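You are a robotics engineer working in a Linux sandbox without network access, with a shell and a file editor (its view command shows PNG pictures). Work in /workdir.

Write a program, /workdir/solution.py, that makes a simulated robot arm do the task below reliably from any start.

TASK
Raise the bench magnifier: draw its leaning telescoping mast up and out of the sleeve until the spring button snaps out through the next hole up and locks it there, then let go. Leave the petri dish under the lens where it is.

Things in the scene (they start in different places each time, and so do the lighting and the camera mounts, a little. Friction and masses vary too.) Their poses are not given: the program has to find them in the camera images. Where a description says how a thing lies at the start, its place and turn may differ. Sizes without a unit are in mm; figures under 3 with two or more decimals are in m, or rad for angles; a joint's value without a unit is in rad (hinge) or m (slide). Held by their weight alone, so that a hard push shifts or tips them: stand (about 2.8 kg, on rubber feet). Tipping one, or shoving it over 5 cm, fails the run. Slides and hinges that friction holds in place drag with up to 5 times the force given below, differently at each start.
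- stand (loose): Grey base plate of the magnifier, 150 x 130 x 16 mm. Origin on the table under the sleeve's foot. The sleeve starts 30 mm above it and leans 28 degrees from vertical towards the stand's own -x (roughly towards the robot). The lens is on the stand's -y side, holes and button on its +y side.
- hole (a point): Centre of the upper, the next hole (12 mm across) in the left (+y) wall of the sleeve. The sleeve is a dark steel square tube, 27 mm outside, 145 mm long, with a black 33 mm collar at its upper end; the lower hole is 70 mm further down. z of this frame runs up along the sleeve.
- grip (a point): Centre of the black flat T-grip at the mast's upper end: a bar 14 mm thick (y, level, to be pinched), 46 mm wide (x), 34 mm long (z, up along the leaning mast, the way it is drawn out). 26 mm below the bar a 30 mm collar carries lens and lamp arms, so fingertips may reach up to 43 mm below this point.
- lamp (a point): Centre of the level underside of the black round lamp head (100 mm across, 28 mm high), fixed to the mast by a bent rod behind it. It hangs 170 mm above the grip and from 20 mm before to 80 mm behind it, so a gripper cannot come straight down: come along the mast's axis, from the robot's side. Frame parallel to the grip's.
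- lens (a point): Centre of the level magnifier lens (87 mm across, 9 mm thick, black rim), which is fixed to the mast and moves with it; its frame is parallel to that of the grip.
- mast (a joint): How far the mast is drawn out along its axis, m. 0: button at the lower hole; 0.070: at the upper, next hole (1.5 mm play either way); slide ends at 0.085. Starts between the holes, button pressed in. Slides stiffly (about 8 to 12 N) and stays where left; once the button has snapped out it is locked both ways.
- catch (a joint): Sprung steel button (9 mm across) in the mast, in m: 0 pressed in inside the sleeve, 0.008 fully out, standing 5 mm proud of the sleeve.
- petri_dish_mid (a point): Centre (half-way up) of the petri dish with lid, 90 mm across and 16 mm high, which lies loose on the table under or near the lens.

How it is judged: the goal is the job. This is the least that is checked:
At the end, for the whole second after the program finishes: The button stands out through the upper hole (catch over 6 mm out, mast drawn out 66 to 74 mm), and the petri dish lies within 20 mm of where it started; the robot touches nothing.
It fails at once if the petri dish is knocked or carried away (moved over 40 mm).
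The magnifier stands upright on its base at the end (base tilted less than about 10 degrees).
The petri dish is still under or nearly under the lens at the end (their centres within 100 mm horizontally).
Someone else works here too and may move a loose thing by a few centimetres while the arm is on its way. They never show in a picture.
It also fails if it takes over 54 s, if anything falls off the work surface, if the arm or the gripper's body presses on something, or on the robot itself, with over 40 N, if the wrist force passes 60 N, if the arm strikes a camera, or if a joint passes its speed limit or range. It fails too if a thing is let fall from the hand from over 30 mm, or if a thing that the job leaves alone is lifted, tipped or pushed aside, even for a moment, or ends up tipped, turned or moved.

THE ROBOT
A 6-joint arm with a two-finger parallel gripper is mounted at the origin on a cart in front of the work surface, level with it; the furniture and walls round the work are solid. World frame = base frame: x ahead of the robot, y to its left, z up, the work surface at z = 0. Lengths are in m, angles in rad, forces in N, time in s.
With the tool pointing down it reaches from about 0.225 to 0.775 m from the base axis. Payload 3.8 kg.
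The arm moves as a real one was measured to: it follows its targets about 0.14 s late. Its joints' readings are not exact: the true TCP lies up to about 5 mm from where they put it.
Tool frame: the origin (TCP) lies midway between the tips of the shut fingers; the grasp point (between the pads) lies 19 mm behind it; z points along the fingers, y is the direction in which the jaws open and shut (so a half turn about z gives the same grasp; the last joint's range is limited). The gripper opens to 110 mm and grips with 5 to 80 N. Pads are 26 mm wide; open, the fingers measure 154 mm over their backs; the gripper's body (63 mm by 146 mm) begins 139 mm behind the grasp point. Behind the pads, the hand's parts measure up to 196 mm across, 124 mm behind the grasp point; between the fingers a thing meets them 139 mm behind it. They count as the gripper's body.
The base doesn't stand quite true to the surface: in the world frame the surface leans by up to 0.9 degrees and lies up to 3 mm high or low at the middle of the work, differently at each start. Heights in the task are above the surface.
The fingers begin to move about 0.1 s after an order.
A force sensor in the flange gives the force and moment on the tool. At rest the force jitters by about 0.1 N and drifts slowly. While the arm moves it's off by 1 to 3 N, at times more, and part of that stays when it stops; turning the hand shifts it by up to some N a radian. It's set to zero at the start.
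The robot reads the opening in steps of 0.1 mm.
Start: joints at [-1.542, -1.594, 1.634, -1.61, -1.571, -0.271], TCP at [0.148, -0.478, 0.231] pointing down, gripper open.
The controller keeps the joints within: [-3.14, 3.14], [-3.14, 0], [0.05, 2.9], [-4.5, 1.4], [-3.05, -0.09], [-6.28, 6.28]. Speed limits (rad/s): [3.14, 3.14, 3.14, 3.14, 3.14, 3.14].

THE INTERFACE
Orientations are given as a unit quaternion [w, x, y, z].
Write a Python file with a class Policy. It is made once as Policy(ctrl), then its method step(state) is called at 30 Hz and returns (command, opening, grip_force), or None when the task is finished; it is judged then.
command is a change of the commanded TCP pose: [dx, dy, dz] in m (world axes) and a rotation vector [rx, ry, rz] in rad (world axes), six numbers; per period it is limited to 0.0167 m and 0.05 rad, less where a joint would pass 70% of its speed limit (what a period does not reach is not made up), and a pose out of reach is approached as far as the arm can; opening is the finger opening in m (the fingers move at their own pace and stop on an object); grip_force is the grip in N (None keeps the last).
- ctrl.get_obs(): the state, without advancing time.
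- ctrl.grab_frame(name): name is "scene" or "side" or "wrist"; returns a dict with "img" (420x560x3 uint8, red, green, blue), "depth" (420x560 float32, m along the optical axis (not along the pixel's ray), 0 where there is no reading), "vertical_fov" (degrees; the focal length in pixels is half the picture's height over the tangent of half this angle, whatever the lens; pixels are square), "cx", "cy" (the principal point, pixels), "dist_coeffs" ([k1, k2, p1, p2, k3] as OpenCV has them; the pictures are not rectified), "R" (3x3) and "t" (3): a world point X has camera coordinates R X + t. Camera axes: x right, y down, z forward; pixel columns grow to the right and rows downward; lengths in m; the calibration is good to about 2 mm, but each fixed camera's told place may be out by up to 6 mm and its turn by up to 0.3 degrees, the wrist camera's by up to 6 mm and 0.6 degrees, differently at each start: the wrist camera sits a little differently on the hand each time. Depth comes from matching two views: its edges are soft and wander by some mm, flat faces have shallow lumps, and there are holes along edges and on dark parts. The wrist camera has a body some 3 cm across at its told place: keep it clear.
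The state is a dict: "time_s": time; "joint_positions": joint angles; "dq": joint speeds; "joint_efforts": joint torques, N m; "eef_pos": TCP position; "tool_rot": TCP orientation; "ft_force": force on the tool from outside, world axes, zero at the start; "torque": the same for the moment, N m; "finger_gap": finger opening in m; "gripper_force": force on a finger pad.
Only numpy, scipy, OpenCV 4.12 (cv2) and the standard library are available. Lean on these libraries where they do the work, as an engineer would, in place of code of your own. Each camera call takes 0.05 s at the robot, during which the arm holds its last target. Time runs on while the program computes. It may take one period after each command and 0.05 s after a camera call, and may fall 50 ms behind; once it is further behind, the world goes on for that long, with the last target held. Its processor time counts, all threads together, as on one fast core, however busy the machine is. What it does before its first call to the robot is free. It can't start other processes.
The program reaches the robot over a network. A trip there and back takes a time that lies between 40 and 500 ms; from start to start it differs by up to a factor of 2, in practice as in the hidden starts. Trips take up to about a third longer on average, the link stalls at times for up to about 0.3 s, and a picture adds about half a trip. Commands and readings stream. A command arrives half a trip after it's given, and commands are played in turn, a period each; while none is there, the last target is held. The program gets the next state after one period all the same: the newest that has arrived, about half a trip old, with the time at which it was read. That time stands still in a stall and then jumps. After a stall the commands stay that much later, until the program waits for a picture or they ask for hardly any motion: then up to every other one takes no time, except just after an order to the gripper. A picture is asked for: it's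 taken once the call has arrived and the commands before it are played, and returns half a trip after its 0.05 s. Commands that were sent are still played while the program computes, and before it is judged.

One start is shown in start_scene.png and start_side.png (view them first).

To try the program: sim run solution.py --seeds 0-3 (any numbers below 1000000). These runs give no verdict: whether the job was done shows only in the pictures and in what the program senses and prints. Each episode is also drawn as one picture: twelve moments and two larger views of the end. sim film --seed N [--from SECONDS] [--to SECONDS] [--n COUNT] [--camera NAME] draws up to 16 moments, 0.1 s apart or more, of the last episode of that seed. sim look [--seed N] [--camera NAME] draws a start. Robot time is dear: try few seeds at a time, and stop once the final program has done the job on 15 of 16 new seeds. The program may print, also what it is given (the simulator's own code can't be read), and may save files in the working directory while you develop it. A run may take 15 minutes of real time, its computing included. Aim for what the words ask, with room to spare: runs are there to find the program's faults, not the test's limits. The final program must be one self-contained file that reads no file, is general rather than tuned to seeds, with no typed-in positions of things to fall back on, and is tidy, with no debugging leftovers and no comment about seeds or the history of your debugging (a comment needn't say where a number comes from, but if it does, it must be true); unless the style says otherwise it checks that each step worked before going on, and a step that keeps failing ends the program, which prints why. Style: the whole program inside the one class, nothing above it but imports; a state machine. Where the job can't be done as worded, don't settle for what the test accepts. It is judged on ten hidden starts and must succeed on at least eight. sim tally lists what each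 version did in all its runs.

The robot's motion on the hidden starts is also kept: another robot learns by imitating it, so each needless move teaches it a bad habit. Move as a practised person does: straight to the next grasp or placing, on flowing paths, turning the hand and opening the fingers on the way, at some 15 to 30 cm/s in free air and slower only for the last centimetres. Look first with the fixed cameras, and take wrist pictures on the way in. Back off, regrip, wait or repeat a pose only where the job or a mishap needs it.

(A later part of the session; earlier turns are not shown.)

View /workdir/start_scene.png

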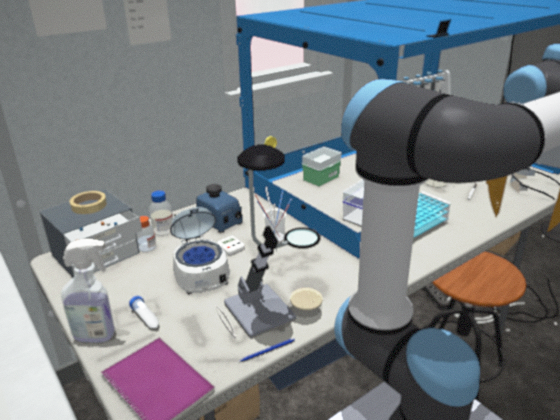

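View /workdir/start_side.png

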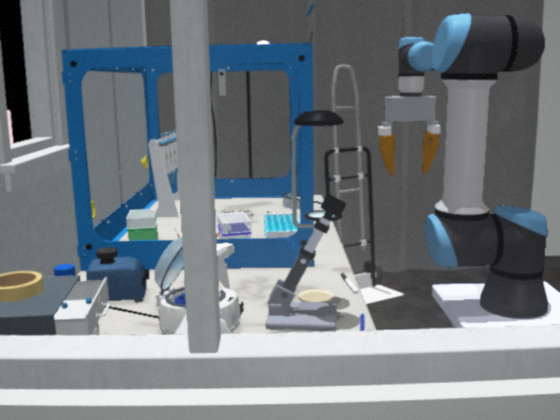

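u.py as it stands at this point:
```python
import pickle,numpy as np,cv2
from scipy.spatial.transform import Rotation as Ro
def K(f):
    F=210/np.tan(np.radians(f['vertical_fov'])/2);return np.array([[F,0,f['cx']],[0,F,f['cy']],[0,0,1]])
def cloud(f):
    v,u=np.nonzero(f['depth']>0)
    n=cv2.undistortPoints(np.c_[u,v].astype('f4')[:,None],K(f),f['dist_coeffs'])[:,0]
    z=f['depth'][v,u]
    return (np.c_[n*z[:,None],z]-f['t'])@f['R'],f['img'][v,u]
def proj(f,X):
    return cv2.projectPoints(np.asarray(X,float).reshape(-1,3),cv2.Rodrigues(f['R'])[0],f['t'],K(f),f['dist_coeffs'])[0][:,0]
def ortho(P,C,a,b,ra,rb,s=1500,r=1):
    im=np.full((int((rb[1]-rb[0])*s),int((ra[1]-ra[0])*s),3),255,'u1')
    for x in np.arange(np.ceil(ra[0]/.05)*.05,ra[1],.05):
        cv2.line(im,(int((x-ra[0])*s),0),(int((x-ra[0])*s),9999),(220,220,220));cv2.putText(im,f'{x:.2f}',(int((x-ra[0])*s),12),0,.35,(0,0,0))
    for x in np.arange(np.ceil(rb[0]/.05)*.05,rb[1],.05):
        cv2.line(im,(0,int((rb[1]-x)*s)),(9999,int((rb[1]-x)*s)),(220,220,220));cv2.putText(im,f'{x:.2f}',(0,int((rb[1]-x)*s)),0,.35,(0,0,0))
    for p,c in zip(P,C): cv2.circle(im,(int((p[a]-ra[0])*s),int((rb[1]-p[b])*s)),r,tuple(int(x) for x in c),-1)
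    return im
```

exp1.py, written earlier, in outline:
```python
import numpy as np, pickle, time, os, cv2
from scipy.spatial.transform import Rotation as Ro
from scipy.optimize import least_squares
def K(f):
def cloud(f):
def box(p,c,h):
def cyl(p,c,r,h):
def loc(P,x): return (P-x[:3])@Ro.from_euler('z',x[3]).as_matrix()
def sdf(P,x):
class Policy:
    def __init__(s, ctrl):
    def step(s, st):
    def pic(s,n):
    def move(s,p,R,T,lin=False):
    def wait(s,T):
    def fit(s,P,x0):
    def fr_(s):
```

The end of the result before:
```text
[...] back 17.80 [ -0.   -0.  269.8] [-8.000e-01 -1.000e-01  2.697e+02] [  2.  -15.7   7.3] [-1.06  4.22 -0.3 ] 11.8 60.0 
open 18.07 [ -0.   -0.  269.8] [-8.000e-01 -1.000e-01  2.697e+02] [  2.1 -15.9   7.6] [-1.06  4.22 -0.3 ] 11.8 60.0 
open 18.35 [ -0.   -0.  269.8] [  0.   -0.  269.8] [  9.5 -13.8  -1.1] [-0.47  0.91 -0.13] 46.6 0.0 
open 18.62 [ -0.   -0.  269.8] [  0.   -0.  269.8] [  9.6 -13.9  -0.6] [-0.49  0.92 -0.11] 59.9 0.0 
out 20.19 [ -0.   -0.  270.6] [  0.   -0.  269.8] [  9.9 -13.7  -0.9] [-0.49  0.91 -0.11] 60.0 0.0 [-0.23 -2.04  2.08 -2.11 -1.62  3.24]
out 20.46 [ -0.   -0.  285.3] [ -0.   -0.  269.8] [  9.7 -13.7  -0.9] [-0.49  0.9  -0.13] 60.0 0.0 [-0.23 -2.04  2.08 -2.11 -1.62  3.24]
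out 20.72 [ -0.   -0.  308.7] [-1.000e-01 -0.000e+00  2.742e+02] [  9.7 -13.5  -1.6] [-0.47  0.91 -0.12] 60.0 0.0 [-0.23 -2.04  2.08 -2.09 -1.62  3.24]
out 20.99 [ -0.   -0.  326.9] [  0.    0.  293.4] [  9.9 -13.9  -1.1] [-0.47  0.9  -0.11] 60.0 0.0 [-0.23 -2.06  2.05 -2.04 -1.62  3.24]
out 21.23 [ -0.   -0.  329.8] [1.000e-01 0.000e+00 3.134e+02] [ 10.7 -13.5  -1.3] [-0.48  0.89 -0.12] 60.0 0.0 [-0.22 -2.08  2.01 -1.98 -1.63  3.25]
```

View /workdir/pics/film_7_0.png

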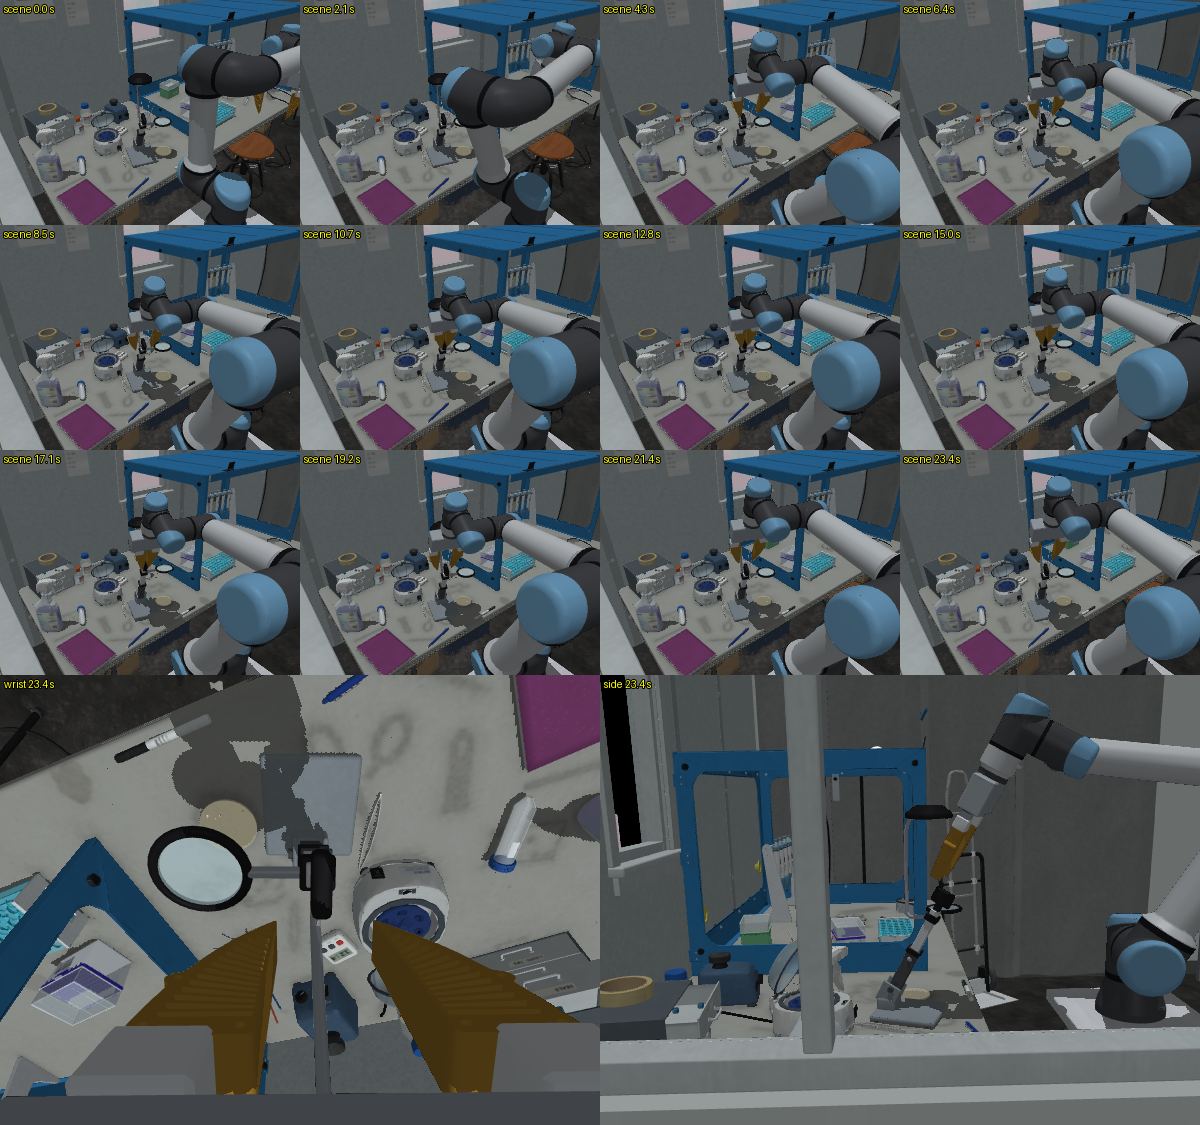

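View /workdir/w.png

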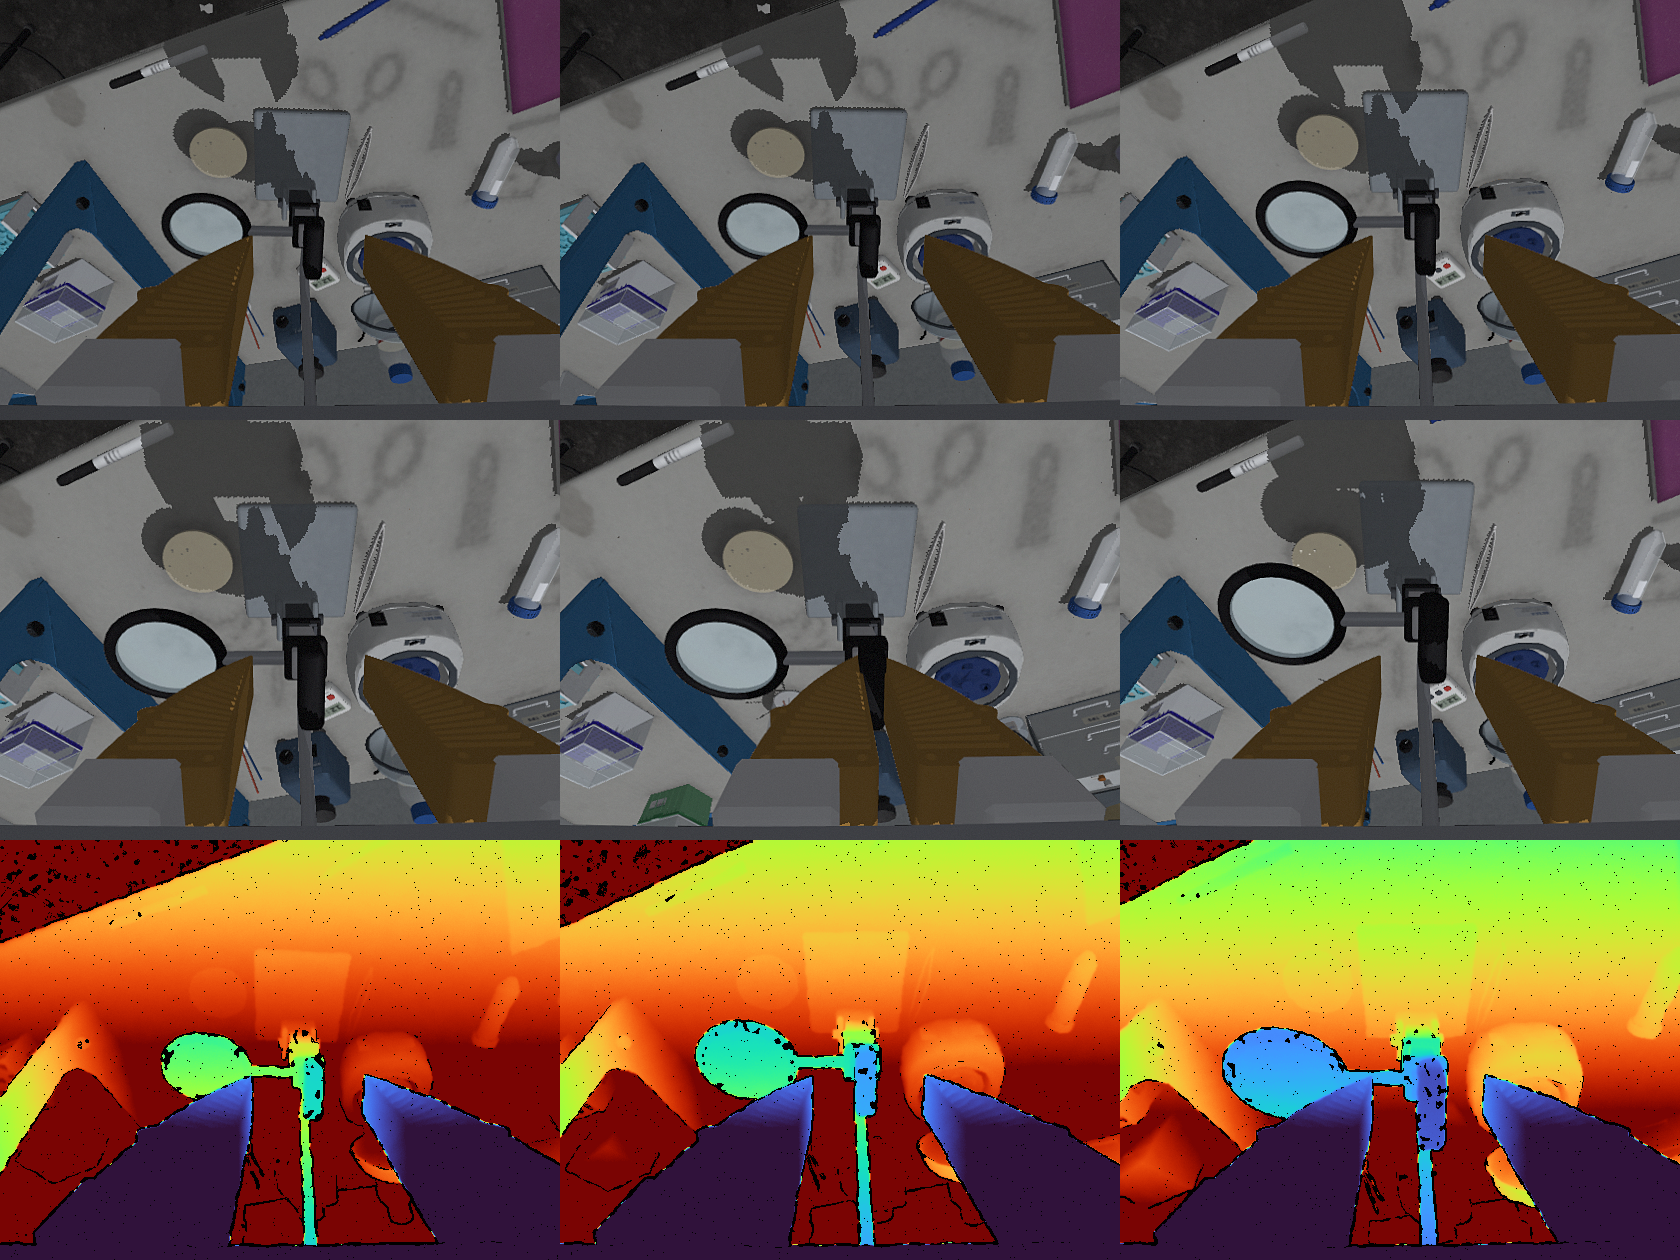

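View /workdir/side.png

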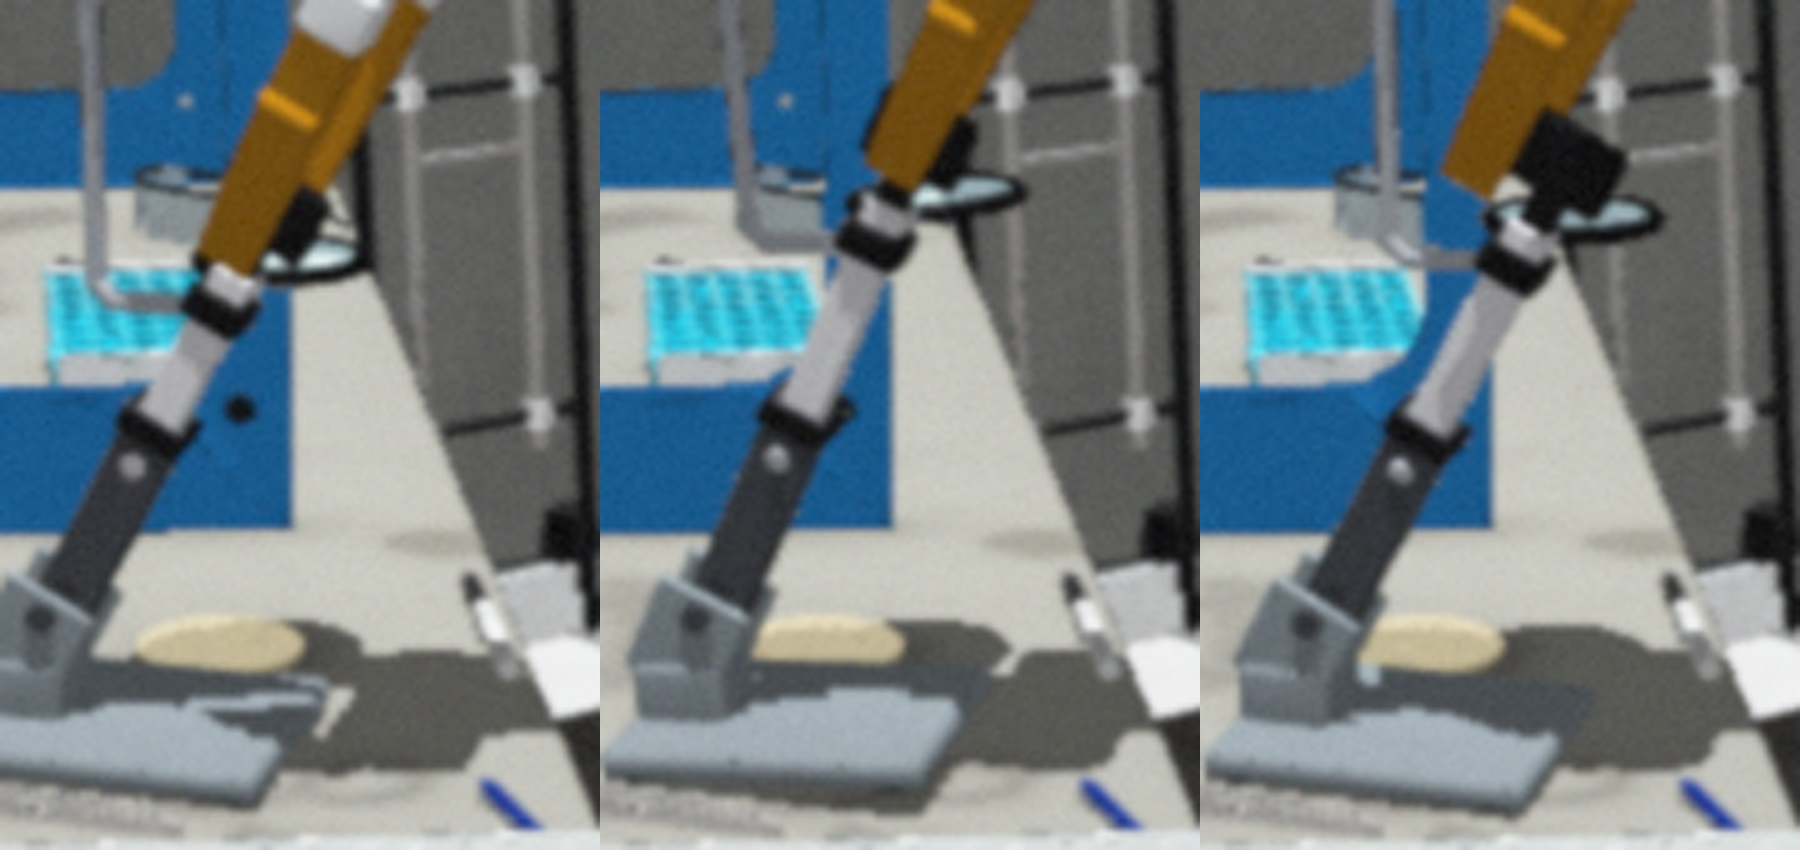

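```bash
cd /workdir; cat > v4.py <<'E'
from u import *
from scipy.optimize import least_squares
from exp1 import sdf,loc,a,e
log,fr,x=pickle.load(open(f'data/e0.pkl','rb'))
for n,ph,f,st in fr:
    if n=='wrist':
        R=Ro.from_quat(np.roll(st['tool_rot'],-1)).as_matrix()
        print(ph,st['time_s'],(R.T@(-f['R'].T@f['t']-st['eef_pos'])*1e3).round(1),st['eef_pos'].round(4),abs(st['dq']).max().round(3))
W=[f[2] for f in fr if f[0]=='wrist']
Q=[];CC=[]
for f in [W[i] for i in (0,1,2,3,4)]:
    P,C=cloud(f);p=loc(P,x);m=(np.hypot(p[:,0]+.05,p[:,1])<.2)&(abs(p[:,2])<.008);t=p[m][::10]
    r=least_squares(lambda c:t[:,2]-t[:,:2]@c[:2]-c[2],[0,0,0],loss='cauchy',f_scale=.001);print(r.x,np.median(abs(r.fun)))
    m=(p[:,0]>-.17)&(p[:,0]<.05)&(p[:,1]<.09)&(p[:,1]>-.17)&(p[:,2]>.005)&~((C[:,0]>C[:,2]*2.)&(C[:,0]>40))
    Q.append(p[m]);CC.append(C[m])
Q=np.vstack(Q);C=np.vstack(CC)[:,::-1];m=Q[:,2]>.1;q=Q-[0,0,.03];q=np.c_[q@e,q[:,1],q@a]
cv2.imwrite('o2.png',np.vstack([np.hstack([ortho(Q,C,0,2,(-.17,.05),(0,.3),s=2500,r=0),ortho(Q,C,1,2,(-.17,.09),(0,.3),s=2500,r=0),ortho(q,C,0,2,(-.1,.1),(0,.3),s=2500,r=0)]),
np.hstack([ortho(Q[m],C[m],0,1,(-.17,.05),(-.17,.09),s=2500,r=0),ortho(Q[~m],C[~m],0,1,(-.17,.09),(-.17,.09),s=2500,r=0),ortho(q[m],C[m],0,1,(-.1,.1),(-.17,.09),s=2500,r=0)])]))
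cv2.imwrite('w.png',cv2.resize(W[4]['img'][160:340,200:420,::-1],None,fx=5,fy=5,interpolation=cv2.INTER_NEAREST))
E
python3 v4.py
```

View /workdir/o2.png

View /workdir/w.png

```text
look0.07 3.9083 [ -70.7   20.3 -220.3] [0.4202 0.0173 0.3086] 0.062
look0.07 4.6667 [ -70.5   14.8 -220.3] [0.4204 0.0177 0.3088] 0.001
look0.03 6.1 [ -72.1   15.7 -223.7] [0.4578 0.0122 0.2808] 0.017
look0.03 6.85 [ -70.5   14.8 -220.3] [0.4582 0.0121 0.2806] 0.001
at 8.8083 [ -70.5   14.8 -220.4] [0.4805 0.0038 0.235 ] 0.001
close 11.2083 [ -70.5   14.8 -220.3] [0.4805 0.0036 0.235 ] 0.001
hold 16.3417 [ -70.5   14.8 -220.3] [0.46   0.011  0.2687] 0.001
open 19.7083 [ -70.5   14.8 -220.3] [0.4635 0.0098 0.2689] 0.002
out 21.925 [ -70.5   14.8 -220.3] [0.437  0.0193 0.3219] 0.001
[-0.00545012 -0.00307782 -0.00095616] 0.0007627463656130784
[-0.00558657 -0.00249665 -0.00098468] 0.0007317804046016739
[-0.00587785 -0.00333868 -0.00081321] 0.0007062872302789905
[-0.00605726 -0.00340104 -0.00077409] 0.0007239396570545191
[-0.0054526  -0.00326896 -0.00057243] 0.0006787462993250757
```

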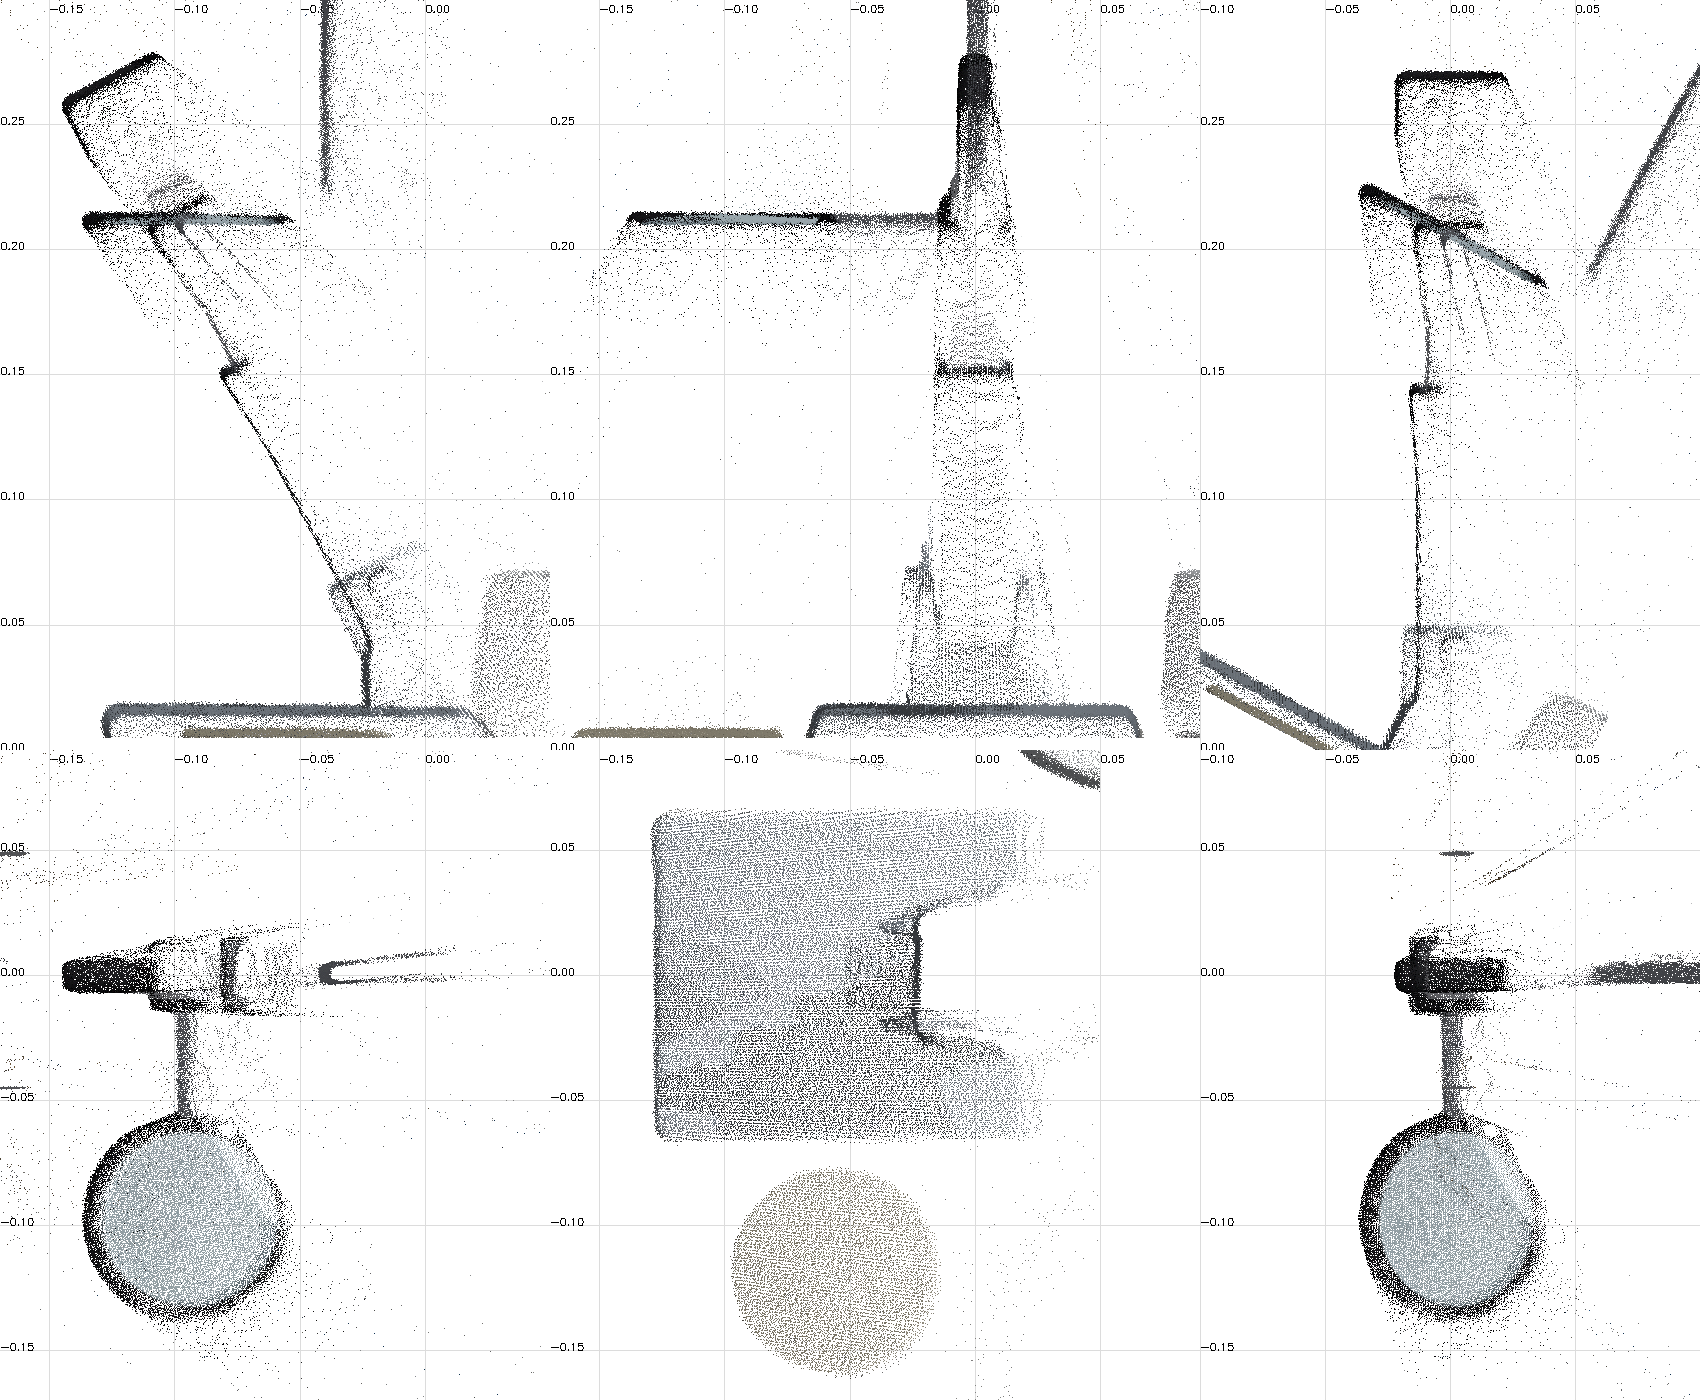

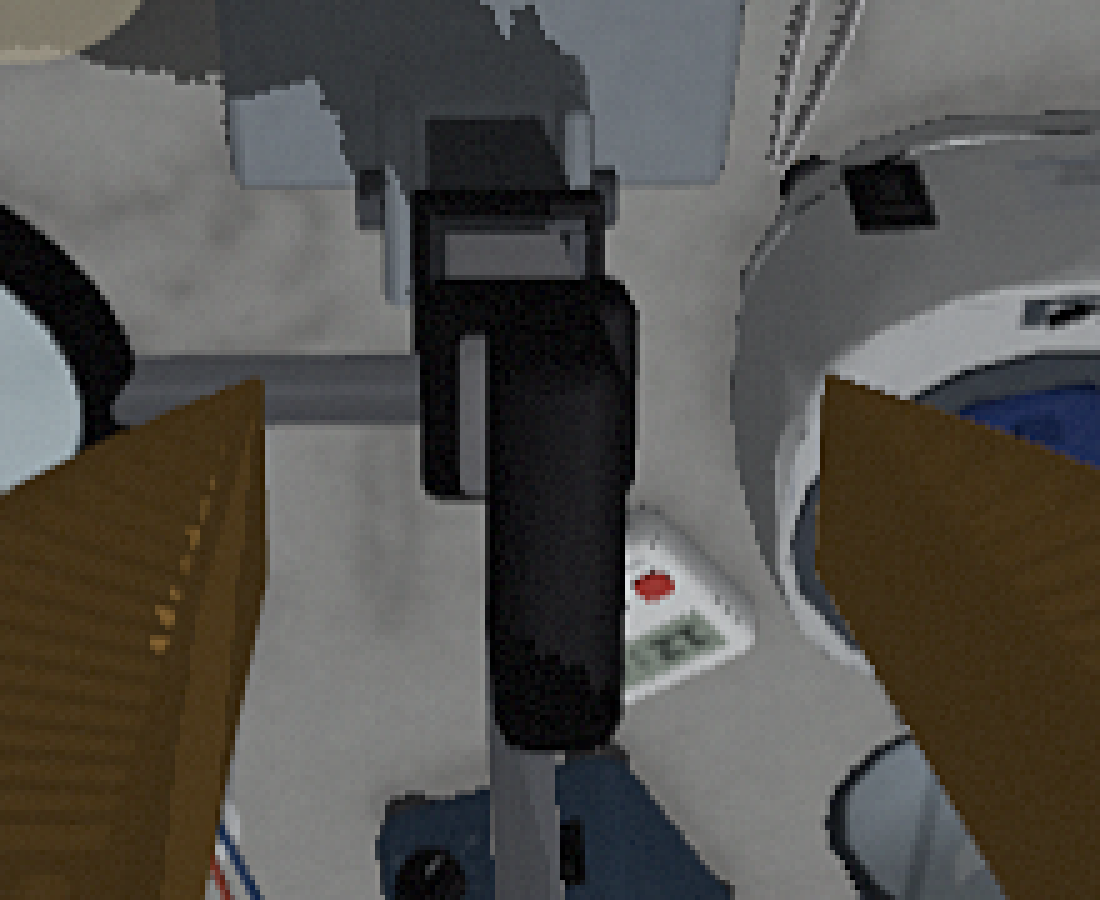

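```bash
cd /workdir; cat > solution.py <<'E'
from collections import deque

import cv2
import numpy as np
from scipy import ndimage
from scipy.optimize import least_squares
from scipy.spatial.transform import Rotation


class Policy:
    """Raises the magnifier's mast until its spring button locks in the upper hole.

    SURVEY -> TRANSIT -> AIM -> REACH -> ALIGN -> CLOSE -> PULL -> RELEASE -> VERIFY

    The magnifier is found by fitting a solid model to depth pictures. Its fit is
    (x, y, yaw, length) on the measured bench plane, where length runs along the mast
    from the sleeve's foot to the centre of the grip.

    The stand weighs little more than the mast drags, so pulling against the lock would
    lift it. The pull therefore covers a measured distance, and the snap of the button
    is recognised by the dip that it makes in the drag.
    """

    RATE = 30.0

    # The magnifier, in the stand's frame (m).
    LEAN = np.radians(28.0)
    MAST_AXES = Rotation.from_euler("y", -LEAN).as_matrix()  # columns: across, sideways, along
    FOOT = np.array([0.0, 0.0, 0.030])
    LAMP_FROM_GRIP = np.array([0.030, 0.0, 0.170])
    LAMP_HEIGHT = 0.028
    LENS_TOP_FROM_GRIP = np.array([0.0225, -0.098, -0.0405])
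    ROD_FROM_GRIP = np.array([0.082, 0.0, 0.055])
    LOCKED_LENGTH = 0.2755
    LENGTH_RANGE = (0.200, 0.295)

    # The hand's places in the grip's frame (m), and its settings.
    STANDOFF = np.array([-0.015, 0.0, 0.065])
    GRASP = np.array([0.0, 0.0, -0.021])
    OPENING = 0.065
    GRIP_FORCE = 60.0

    # The pull.
    PULL_SPEED = 0.040
    SNAP_SPEED = 0.012
    SNAP_ZONE = 0.009       # last stretch of the pull, covered at SNAP_SPEED
    GIVE = 0.00021          # m/N by which arm, fingers and stand yield along the mast
    SNAP_DIP = 2.0          # N
    MAX_PULL = 35.0         # N
    MAX_BUMP = 15.0         # N

    MAX_TRIES = 3
    TIME_LIMIT = 50.0

    def __init__(self, ctrl):
        cv2.setNumThreads(1)
        self.ctrl = ctrl
        self.phase = self.survey
        self.phase_start = 0.0
        self.obs = None
        self.path = deque()
        self.position = None    # commanded TCP pose
        self.rotation = None
        self.opening = None
        self.failures = {}
        self.bench = None       # (rotation matrix, origin) of the bench plane
        self.fit = None
        self.camera_in_hand = None
        self.camera_shift = 0.0
        self.rest_force = np.zeros(3)
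        self.pull_start = None
        self.pull_speed = 0.0
        self.pull_extra = 0.0
        self.pull_trace = []
        self.snapped = False

    def step(self, state):
        self.obs = state
        if self.position is None:
            self.position, self.rotation = self.tool_pose()
            self.opening = state["finger_gap"]
        if state["time_s"] > self.TIME_LIMIT:
            self.stop("out of time")
        if self.phase is not None:
            self.phase()
        if self.phase is None:
            return None
        position, rotation = self.path.popleft() if self.path else (self.position, self.rotation)
        command = np.r_[position - self.position, (rotation * self.rotation.inv()).as_rotvec()]
        self.position, self.rotation = position, rotation
        return command, self.opening, self.GRIP_FORCE

    # ------------------------------------------------------------------ states

    def survey(self):
        """Find the magnifier with a fixed camera and set off towards it."""
        if self.camera_in_hand is None and not self.calibrate_wrist_camera():
            return self.retry("the wrist camera does not show the fingertips")
        if not (self.search("scene") or self.search("side")):
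            return self.retry("the fixed cameras do not show the magnifier")
        self.opening = self.OPENING
        self.plan_move(*self.hand_pose(self.STANDOFF), speed=0.20, turn_share=0.85)
        self.enter(self.transit)

    def transit(self):
        if not self.path:
            self.enter(self.aim)
            self.aim()

    def aim(self):
        """Measure the magnifier again from close by: it may have been moved."""
        if self.look():
            self.plan_reach()
        elif self.search("side") or self.search("scene"):
            self.plan_move(*self.hand_pose(self.STANDOFF))
            self.retry("the wrist camera does not show the magnifier", self.transit)
        else:
            self.retry("no camera shows the magnifier")

    def reach(self):
        """Slide the open fingers down either side of the grip."""
        if np.linalg.norm(self.force()) > self.MAX_BUMP:
            return self.back_off("the hand met something on its way to the grip")
        if self.path:
            return
        if not self.look():
            return self.back_off("the grip is not between the fingers")
        position, rotation = self.hand_pose(self.GRASP)
        miss = np.linalg.norm(position - self.position)
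        if miss > 0.020:
            return self.back_off("the magnifier was moved during the reach")
        if miss > 0.002:
            self.plan_move(position, rotation)
        self.enter(self.align)
        self.align()

    def align(self):
        if not self.path:
            self.rest_force = self.obs["ft_force"].copy()
            self.opening = 0.0
            self.enter(self.close)

    def close(self):
        """Wait until the fingers are seen to pinch something as thick as the grip."""
        gap = self.obs["finger_gap"]
        if 0.008 < gap < 0.017 and self.obs["gripper_force"] > 0.8 * self.GRIP_FORCE:
            self.pull_start = self.position
            self.pull_speed = self.pull_extra = 0.0
            self.pull_trace = []
            self.snapped = False
            self.enter(self.pull)
            self.pull()
        elif gap <= 0.008 or self.elapsed() > 2.5:
            self.back_off(f"the fingers missed the grip (gap {gap * 1e3:.0f} mm)")

    def pull(self):
        """Draw the mast out along its axis to the hole, feeling for the snap."""
        along = self.grip_frame()[1][:, 2]
        tension = -self.force() @ along
        moved = (self.obs["eef_pos"] - self.pull_start) @ along
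        self.pull_trace.append((moved, tension))
        if self.obs["finger_gap"] < 0.008:
            return self.back_off("the grip slipped out of the fingers")
        if tension > self.MAX_PULL:
            return self.let_go(tension)

        stroke = self.LOCKED_LENGTH - self.fit[3]
        drag = np.median([force for _, force in self.pull_trace])
        sent = (self.position - self.pull_start) @ along
        left = stroke + self.GIVE * drag + self.pull_extra - sent
        self.snapped = self.snapped or self.felt_snap(stroke)
        if left > 1e-4:
            wanted = np.interp(left, [self.SNAP_ZONE, self.SNAP_ZONE + 0.006],
                               [self.SNAP_SPEED, self.PULL_SPEED])
            self.pull_speed = min(wanted, self.pull_speed + 0.12 / self.RATE)
            advance = min(left, self.pull_speed / self.RATE)
            self.path.append((self.position + advance * along, self.rotation))
        elif self.snapped:
            self.let_go(tension)
        elif self.at_rest() and sent - moved < 0.005:
            if self.pull_extra > 0.003:
                self.let_go(tension)
            self.pull_extra += 0.002

    def release(self):
        """Open once the tension is off, and withdraw once the fingers are seen to part."""
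        if self.path:
            return
        self.opening = self.OPENING
        if self.obs["finger_gap"] > 0.020:
            axes = self.grip_frame()[1]
            self.plan_move(self.position + axes @ (self.STANDOFF - self.GRASP), self.rotation)
            self.enter(self.verify)
        elif self.elapsed() > 3.0:
            self.stop("the fingers do not open")

    def verify(self):
        """Check that the mast, left to itself, stands at the upper hole."""
        if self.path:
            return
        if not self.look():
            return self.retry("the wrist camera does not show the raised magnifier")
        error = self.fit[3] - self.LOCKED_LENGTH
        report = f"mast {error * 1e3:+.1f} mm from the hole, snap {'' if self.snapped else 'not '}felt"
        if abs(error) < (0.004 if self.snapped else 0.002):
            print(f"Done: {report}.")
            self.phase = None
        elif error > 0:
            self.stop(f"the button did not catch ({report})")
        else:
            self.plan_reach()
            self.retry(f"the mast is not locked yet ({report})", key="pull")

    # ------------------------------------------------------------- transitions

    def enter(self, phase):
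        self.phase = phase
        self.phase_start = self.obs["time_s"]

    def elapsed(self):
        return self.obs["time_s"] - self.phase_start

    def stop(self, reason):
        print(f"Giving up: {reason}.")
        self.phase = None

    def retry(self, reason, phase=None, key=None):
        """Count a failure and carry on (in `phase`, if given) unless it keeps happening."""
        key = key or self.phase.__name__
        self.failures[key] = self.failures.get(key, 0) + 1
        if self.failures[key] >= self.MAX_TRIES:
            return self.stop(reason)
        print(f"Trying again: {reason}.")
        self.enter(phase or self.phase)

    def plan_reach(self):
        self.rest_force = self.obs["ft_force"].copy()
        self.plan_move(*self.hand_pose(self.GRASP), settle_axis=self.grip_frame()[1][:, 2])
        self.enter(self.reach)

    def back_off(self, reason):
        """Open, withdraw along the mast and aim afresh."""
        self.opening = self.OPENING
        grip, axes = self.grip_frame()
        height = (self.position - grip) @ axes[:, 2]
        self.plan_move(self.position + max(self.STANDOFF[2] - height, 0.03) * axes[:, 2], self.rotation)
        self.retry(reason, self.transit)

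    def let_go(self, tension):
        """Take the tension off first, so that neither stand nor arm springs back."""
        slack = self.GIVE * max(tension, 0.0) * 0.75
        self.plan_move(self.position - slack * self.grip_frame()[1][:, 2], self.rotation)
        self.enter(self.release)

    # ------------------------------------------------------------------ motion

    def plan_move(self, position, rotation, speed=0.11, turn_share=1.0, settle_axis=None):
        """Queue a smooth move at a mean `speed`.

        The turn takes the first `turn_share` of the time. With a `settle_axis`, the
        part of the move across that axis is made early, so the move ends along it.
        """
        shift = position - self.position
        turn = (rotation * self.rotation.inv()).as_rotvec()
        duration = max(np.linalg.norm(shift) / speed, np.linalg.norm(turn) / (0.8 * turn_share), 0.25)
        early = np.zeros(3) if settle_axis is None else shift - (shift @ settle_axis) * settle_axis
        if settle_axis is not None:
            duration = max(duration, 0.6 + 12.0 * np.linalg.norm(early))
        steps = int(np.ceil(duration * self.RATE))
        share = np.arange(1, steps + 1)[:, None] / steps
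        positions = self.position + self.ease(share) * (shift - early) + self.ease(share / 0.55) * early
        rotations = Rotation.from_rotvec(self.ease(share / turn_share) * turn) * self.rotation
        self.path = deque(zip(positions, rotations))

    @staticmethod
    def ease(share):
        share = np.minimum(share, 1.0)
        return share * share * (3.0 - 2.0 * share)

    def grip_frame(self):
        """Centre of the grip and its axes (columns: across, sideways, along) in the world."""
        tilt, origin = self.bench
        x, y, yaw, length = self.fit
        axes = tilt @ Rotation.from_euler("z", yaw).as_matrix() @ self.MAST_AXES
        return origin + tilt @ (self.FOOT + [x, y, 0.0]) + length * axes[:, 2], axes

    def hand_pose(self, place):
        """Fingers pointing down the mast, with the wrist camera turned away from the lamp."""
        grip, axes = self.grip_frame()
        return grip + axes @ place, Rotation.from_matrix(axes * [1.0, -1.0, -1.0])

    # ----------------------------------------------------------------- sensing

    def tool_pose(self):
        return np.array(self.obs["eef_pos"]), Rotation.from_quat(np.roll(self.obs["tool_rot"], -1))

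    def force(self):
        return self.obs["ft_force"] - self.rest_force

    def at_rest(self):
        return np.abs(self.obs["dq"]).max() < 0.004

    def felt_snap(self, stroke):
        """Whether the drag has dipped near the hole, as it does when the button jumps out."""
        moved, tension = np.array(self.pull_trace).T
        near = moved > stroke - 0.007
        if near.sum() < 5:
            return False
        tension = ndimage.median_filter(tension[near], 3)
        return bool((np.maximum.accumulate(tension) - tension).max() > self.SNAP_DIP)

    # -------------------------------------------------------------- perception

    def calibrate_wrist_camera(self):
        """With the arm at rest, find how far the camera sits sideways of its told place."""
        frame = self.ctrl.grab_frame("wrist")
        position, rotation = self.tool_pose()
        turn = rotation.as_matrix().T @ frame["R"].T
        place = rotation.inv().apply(-frame["R"].T @ frame["t"] - position)
        hsv = cv2.cvtColor(frame["img"], cv2.COLOR_RGB2HSV)
        labels, _ = ndimage.label(cv2.inRange(hsv, (8, 130, 25), (30, 255, 255)))
        sizes = np.bincount(labels[(frame["depth"] > 0) & (frame["depth"] < 0.25)], minlength=3)
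        sizes[0] = 0
        tips = []
        for finger in np.argsort(sizes)[-2:]:
            if sizes[finger] < 500:
                return False
            rows, cols = np.nonzero(labels == finger)
            tip = rows < rows.min() + 8
            inner = cols[tip].max() if cols.mean() < frame["cx"] else cols[tip].min()
            tips.append((inner, rows.min() + 4))
        rays = self.rays(frame, np.array(tips)) @ turn.T
        sideways = place[1] - place[2] * rays[:, 1] / rays[:, 2]
        if abs(sideways.mean()) > 0.012 or abs(np.ptp(sideways) - self.obs["finger_gap"]) > 0.012:
            return False
        self.camera_in_hand = (turn, place)
        self.camera_shift = -sideways.mean()
        return True

    def search(self, camera):
        """Find the magnifier anywhere in reach, starting from its high, dark lamp head."""
        points, colours = self.cloud(self.ctrl.grab_frame(camera), stride=1)
        lamp_top = self.FOOT[2] + self.LAMP_FROM_GRIP[2] + self.LAMP_HEIGHT
        low, high = lamp_top + np.array(self.LENGTH_RANGE) * np.cos(self.LEAN)
        radius = np.hypot(points[:, 0], points[:, 1])
        dark = points[(points[:, 2] > low - self.LAMP_HEIGHT) & (points[:, 2] < high) & (points[:, 0] > 0)
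                      & (radius > 0.25) & (radius < 0.9) & (colours.max(axis=1) < 80)]
        cells = tuple(((dark[:, :2] + 1.0) / 0.01).astype(int).T)
        counts = np.zeros((200, 200))
        np.add.at(counts, cells, 1)
        labels = ndimage.label(counts >= 3, np.ones((3, 3)))[0][cells]
        sizes = np.bincount(labels, minlength=1)
        for label in np.argsort(-sizes):
            lamp = dark[labels == label]
            if label == 0 or len(lamp) < 80 or np.ptp(lamp[:, :2], axis=0).max() > 0.15:
                continue
            centre = np.median(lamp[:, :2], axis=0)
            length = (np.percentile(lamp[:, 2], 95) - lamp_top) / np.cos(self.LEAN)
            behind = length * np.sin(self.LEAN) - self.LAMP_FROM_GRIP[0]
            guesses = [[*(centre + behind * np.array([np.cos(yaw), np.sin(yaw)])), yaw, length]
                       for yaw in np.arctan2(centre[1], centre[0]) + np.array([-0.6, 0.0, 0.6])]
            if self.locate(points, guesses, tolerance=0.005):
                return True
        return False

    def look(self):
        """Update the fit from a wrist picture."""
        frame = self.ctrl.grab_frame("wrist")
        self.obs = self.ctrl.get_obs()
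        turn, place = self.camera_in_hand
        hand = frame["R"].T @ turn.T
        tcp = -frame["R"].T @ frame["t"] - hand @ place
        if np.linalg.norm(tcp - self.position) > 0.008:
            self.position, self.rotation = tcp, Rotation.from_matrix(hand)
        points, colours = self.cloud(frame, stride=2)
        points += self.camera_shift * hand[:, 1]
        points = points[colours[:, 0] < 2.0 * colours[:, 2] + 10.0]  # drops the orange fingers
        if self.locate(points, [self.fit], tolerance=0.002):
            return True
        shifts = [(dx, dy, 0.0, 0.0) for dx in (-0.035, 0.0, 0.035) for dy in (-0.035, 0.0, 0.035)]
        return self.locate(points, self.fit + np.array(shifts), tolerance=0.002)

    def locate(self, points, guesses, tolerance):
        """Fit bench plane and magnifier; keep the fit if grip, lens and base all agree with it."""
        x, y, yaw, _ = np.mean(guesses, axis=0)
        middle = np.array([x - 0.07 * np.cos(yaw), y - 0.07 * np.sin(yaw)])
        points = points[np.linalg.norm(points[:, :2] - middle, axis=1) < 0.20]
        ground = self.thin(points[np.abs(points[:, 2]) < 0.025], 800)
        if len(ground) < 100:
            return False
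        plane = least_squares(lambda c: ground[:, :2] @ c[:2] + c[2] - ground[:, 2],
                              [0.0, 0.0, np.percentile(ground[:, 2], 35)], loss="cauchy", f_scale=0.001).x
        tilt = Rotation.from_rotvec([plane[1], -plane[0], 0.0]).as_matrix()
        origin = np.array([0.0, 0.0, plane[2]])
        points = (points - origin) @ tilt
        upper = points[(points[:, 2] > 0.10) & (points[:, 2] < 0.50)]
        lower = points[(points[:, 2] > 0.011) & (points[:, 2] <= 0.10)]
        if len(upper) < 100:
            return False

        def refine(sample, guess, scale):
            return least_squares(lambda fit: self.part_distances(sample, fit).min(axis=0), guess,
                                 loss="cauchy", f_scale=scale, x_scale=[1, 1, 10, 1], ftol=1e-4, max_nfev=15)

        sample = self.thin(upper, 250)
        fit = min((refine(sample, guess, 0.008) for guess in guesses), key=lambda result: result.cost).x
        points = np.vstack([upper, lower])
        points = self.thin(points[self.part_distances(points, fit).min(axis=0) < 0.015], 1500)
        if len(points) < 200:
            return False
        fit = refine(points, fit, tolerance * 0.6).x
        hits = np.abs(self.part_distances(points, fit)) < tolerance
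        if (hits.any(axis=0).mean() < 0.6 or hits[:3].mean(axis=1).min() < 0.01
                or not self.LENGTH_RANGE[0] < fit[3] < self.LENGTH_RANGE[1]):
            return False
        self.bench, self.fit = (tilt, origin), fit
        return True

    def part_distances(self, points, fit):
        """Signed distances of bench-frame points to the parts; grip, lens and base come first."""
        x, y, yaw, length = fit
        cos, sin = np.cos(yaw), np.sin(yaw)
        stand = (points - [x, y, 0.0]) @ np.array([[cos, -sin, 0.0], [sin, cos, 0.0], [0.0, 0.0, 1.0]])
        mast = (stand - self.FOOT) @ self.MAST_AXES
        head = stand - self.FOOT - length * self.MAST_AXES[:, 2]
        lamp = head - self.LAMP_FROM_GRIP
        dome = 0.03 * (np.linalg.norm(lamp / [0.05, 0.05, 0.03], axis=1) - 1.0)
        return np.array([
            self.box(mast - [0.0, 0.0, length], [0.023, 0.007, 0.017]),            # grip
            self.cylinder(head - self.LENS_TOP_FROM_GRIP, 0.041, 0.0),             # lens
            self.box(stand - [-0.053, 0.0, 0.0], [0.075, 0.065, 0.016]),           # base
            self.box(stand - [0.0, 0.0, 0.035], [0.023, 0.023, 0.035]),            # bracket
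            self.box(mast - [0.0, 0.0, 0.0725], [0.0135, 0.0135, 0.0725]),         # sleeve
            self.box(mast - [0.0, 0.0, length - 0.083], [0.0105, 0.0105, 0.050]),  # mast
            self.box(mast - [0.0, 0.0, length - 0.051], [0.015, 0.015, 0.008]),    # mast collar
            self.cylinder(head - self.ROD_FROM_GRIP, 0.005, 0.100),                # lamp rod
            np.maximum(dome, -lamp[:, 2]),                                         # lamp head
        ])

    @staticmethod
    def box(points, half_sizes):
        beyond = np.abs(points) - half_sizes
        return np.linalg.norm(np.maximum(beyond, 0.0), axis=1) + np.minimum(beyond.max(axis=1), 0.0)

    def cylinder(self, points, radius, half_height):
        return self.box(np.c_[np.hypot(points[:, 0], points[:, 1]), points[:, 2]], [radius, half_height])

    @staticmethod
    def thin(points, count):
        return points[np.linspace(0, len(points) - 1, min(count, len(points))).astype(int)]

    @staticmethod
    def rays(frame, pixels):
        """Camera-frame rays, of unit depth, through (column, row) pixels."""
        focal = frame["img"].shape[0] / 2 / np.tan(np.radians(frame["vertical_fov"]) / 2)
        matrix = np.array([[focal, 0.0, frame["cx"]], [0.0, focal, frame["cy"]], [0.0, 0.0, 1.0]])
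        flat = cv2.undistortPoints(pixels.astype(np.float32)[:, None], matrix, np.asarray(frame["dist_coeffs"]))
        return np.c_[flat[:, 0], np.ones(len(pixels))]

    def cloud(self, frame, stride):
        """World points and their colours."""
        rows, cols = np.mgrid[0:frame["depth"].shape[0]:stride, 0:frame["depth"].shape[1]:stride].reshape(2, -1)
        depth = frame["depth"][rows, cols]
        seen = depth > 0
        rows, cols = rows[seen], cols[seen]
        points = self.rays(frame, np.c_[cols, rows]) * depth[seen, None]
        return (points - frame["t"]) @ frame["R"], frame["img"][rows, cols]
E
cat > t1.py <<'E'
import os;os.environ['OPENBLAS_NUM_THREADS']='1'
from u import *
from solution import Policy
import time
np.set_printoptions(suppress=True,precision=4,linewidth=160)
class C:
    def grab_frame(s,n):return s.d[n]
    def get_obs(s):return s.d['st']
for k in range(6):
    c=C();c.d=pickle.load(open(f'data/p{k}.pkl','rb'));p=Policy(c);p.obs=c.d['st']
    print(p.calibrate_wrist_camera(),round(p.camera_shift*1e3,1))
    for cam in('scene','side'):
        t=time.time();print(' ',cam,p.search(cam),p.fit,p.grip_frame()[0],round(time.time()-t,2))
c.d=pickle.load(open(f'data/p0.pkl','rb'))
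for k in range(6):
    c.d=pickle.load(open(f'data/p{k}.pkl','rb'));p=Policy(c);p.obs=c.d['st'];p.calibrate_wrist_camera();p.search('scene')
    if p.fit[2]<-.25:break
log,fr,x=pickle.load(open(f'data/e0.pkl','rb'));f0=p.fit.copy();p.position=np.zeros(3)
for n,ph,f,st in fr:
    if n=='wrist':
        c.d={'wrist':f,'st':st};t=time.time();print(ph,p.look(),p.fit,p.grip_frame()[0],round(time.time()-t,2))
c.d={'wrist':fr[1][2],'st':st};p.fit=f0.copy();p.look();ref=p.fit.copy();rng=np.random.default_rng(0);E=[];T=[]
for i in range(60):
    p.fit=ref+rng.uniform(-1,1,4)*[.06,.06,.35,.005];t=time.time();ok=p.look();T.append(time.time()-t);E.append(p.fit-ref)
    if not ok or abs(E[-1]*[1,1,.1,1]).max()>.002:print(ok,E[-1])
print(np.std(E,0),np.mean(T),np.max(T))
E
python3 t1.py
```

```text
True 0.7
  scene True [0.5639 0.0248 0.0614 0.2333] [0.4528 0.015  0.2328] 0.21
  side True [0.5726 0.0232 0.0493 0.232 ] [0.459  0.0114 0.2299] 0.23
True -0.7
  scene True [ 0.5899 -0.078   0.2113  0.2337] [ 0.4776 -0.1005  0.2361] 0.24
  side True [ 0.5835 -0.0791  0.2174  0.2336] [ 0.4718 -0.1011  0.2395] 0.24
True 0.6
  scene True [ 0.576  -0.0342 -0.3443  0.2516] [0.4658 0.0034 0.2544] 0.2
  side True [ 0.583  -0.0249 -0.3029  0.2487] [0.4678 0.0093 0.2484] 0.24
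True -4.7
  scene True [0.5751 0.0113 0.2499 0.2281] [ 0.4724 -0.0145  0.229 ] 0.18
  side True [0.568  0.0122 0.2546 0.2311] [ 0.4665 -0.0146  0.2377] 0.22
True -1.0
  scene True [0.5415 0.02   0.1978 0.2475] [ 0.4288 -0.0018  0.2539] 0.21
  side True [0.5416 0.0159 0.1487 0.2498] [ 0.4297 -0.0077  0.2497] 0.23
True 0.5
  scene True [ 0.5874  0.084  -0.0266  0.2337] [0.4752 0.0848 0.2377] 0.21
  side True [ 0.5952  0.0816 -0.1008  0.2226] [0.4668 0.0804 0.2361] 0.27
look0.07 False [ 0.576  -0.0342 -0.3443  0.2516] [0.4658 0.0034 0.2544] 0.61
look0.07 False [ 0.576  -0.0342 -0.3443  0.2516] [0.4658 0.0034 0.2544] 0.61
look0.03 False [ 0.576  -0.0342 -0.3443  0.2516] [0.4658 0.0034 0.2544] 0.57
look0.03 False [ 0.576  -0.0342 -0.3443  0.2516] [0.4658 0.0034 0.2544] 0.5
at True [ 0.5819 -0.0329 -0.341   0.2523] [0.4719 0.0071 0.2536] 0.16
close True [ 0.5823 -0.0324 -0.3423  0.2523] [0.4722 0.0078 0.2536] 0.17
hold False [ 0.5823 -0.0324 -0.3423  0.2523] [0.4722 0.0078 0.2536] 0.6
open True [ 0.5514 -0.0238 -0.3521  0.2772] [0.431  0.0217 0.2758] 0.12
out False [ 0.5514 -0.0238 -0.3521  0.2772] [0.431  0.0217 0.2758] 0.54
False [ 0.0164 -0.0276 -0.3213 -0.0048]
True [ 0.0061 -0.0002 -0.0025  0.0004]
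False [ 0.0052  0.0522  0.2211 -0.005 ]
True [0.0065 0.0006 0.0012 0.0006]
True [0.0065 0.0009 0.0056 0.0004]
False [-0.0566 -0.0451  0.1194  0.0015]
True [ 0.0055 -0.0019 -0.0167  0.0005]
False [ 0.0223  0.0181  0.1319 -0.0011]
False [-0.0438  0.0266  0.0177 -0.0019]
False [-0.0017  0.0467  0.3038 -0.0014]
False [ 0.0086 -0.0214  0.066  -0.0016]
False [-0.013   0.0468 -0.191   0.0012]
False [-0.0499  0.0399  0.201  -0.0026]
True [ 0.0064  0.0006 -0.0004  0.0008]
False [-0.006   0.0356 -0.1886 -0.0045]
False [-0.0115 -0.0362 -0.2865  0.0008]
False [-0.0242  0.0206 -0.2103  0.0044]
False [-0.0162 -0.0473  0.0904  0.0043]
False [-0.0072  0.0546 -0.0001 -0.0007]
False [ 0.0144  0.0594  0.3143 -0.0004]
False [ 0.0309 -0.0003  0.0205  0.0029]
False [-0.0102  0.0281  0.1478  0.0043]
False [-0.0462  0.0275  0.2992  0.0047]
False [-0.0582  0.0436  0.3368  0.0046]
False [-0.0421  0.0567  0.273   0.0032]
False [-0.0024 -0.0321  0.2113  0.0042]
False [-0.0281  0.0047 -0.0401  0.0043]
False [-0.0551  0.0278  0.0801 -0.0047]
True [0.0068 0.0015 0.0069 0.0007]
True [0.0066 0.0009 0.0021 0.0006]
False [-0.0187 -0.0084  0.3262  0.0006]
False [-0.0289 -0.031   0.2717 -0.0027]
False [-0.0451 -0.0254  0.0603  0.0005]
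True [ 0.0062  0.0001 -0.0028  0.0004]
True [0.0063 0.0004 0.0006 0.0005]
False [ 0.0063  0.0113  0.2438 -0.0035]
False [-0.0112  0.0492 -0.3199  0.0032]
False [-0.0102  0.0396 -0.343  -0.0013]
False [-0.0506  0.0183 -0.1583  0.002 ]
True [ 0.0065  0.0007 -0.0002  0.0007]
False [-0.0143 -0.0084 -0.0078  0.0048]
True [0.0063 0.0006 0.0006 0.0006]
True [0.0064 0.0005 0.0015 0.0005]
False [-0.0221 -0.0381  0.2661  0.0031]
False [0.0201 0.055  0.298  0.0025]
True [ 0.0065  0.0004 -0.0002  0.0006]
True [ 0.0066  0.0007 -0.      0.0006]
False [ 0.0074  0.0094 -0.2141  0.0003]
False [ 0.0028 -0.0493  0.3374  0.0007]
False [-0.0592  0.0327  0.3348  0.0009]
False [-0.0216 -0.0375  0.1208 -0.003 ]
False [ 0.0093  0.0123  0.3237 -0.0043]
False [-0.      0.0293 -0.2259 -0.0011]
False [-0.0525  0.0271 -0.2886 -0.001 ]
True [0.0066 0.0008 0.0022 0.0005]
True [0.0064 0.0006 0.0019 0.0005]
True [0.0067 0.0008 0.0044 0.0004]
False [ 0.0208 -0.0218  0.1476 -0.0004]
False [ 0.0009  0.0348 -0.2851  0.0008]
False [-0.0363  0.037  -0.0078  0.0049]
[0.0235 0.0286 0.1894 0.0026] 0.44914427200953166 0.6935272216796875
```

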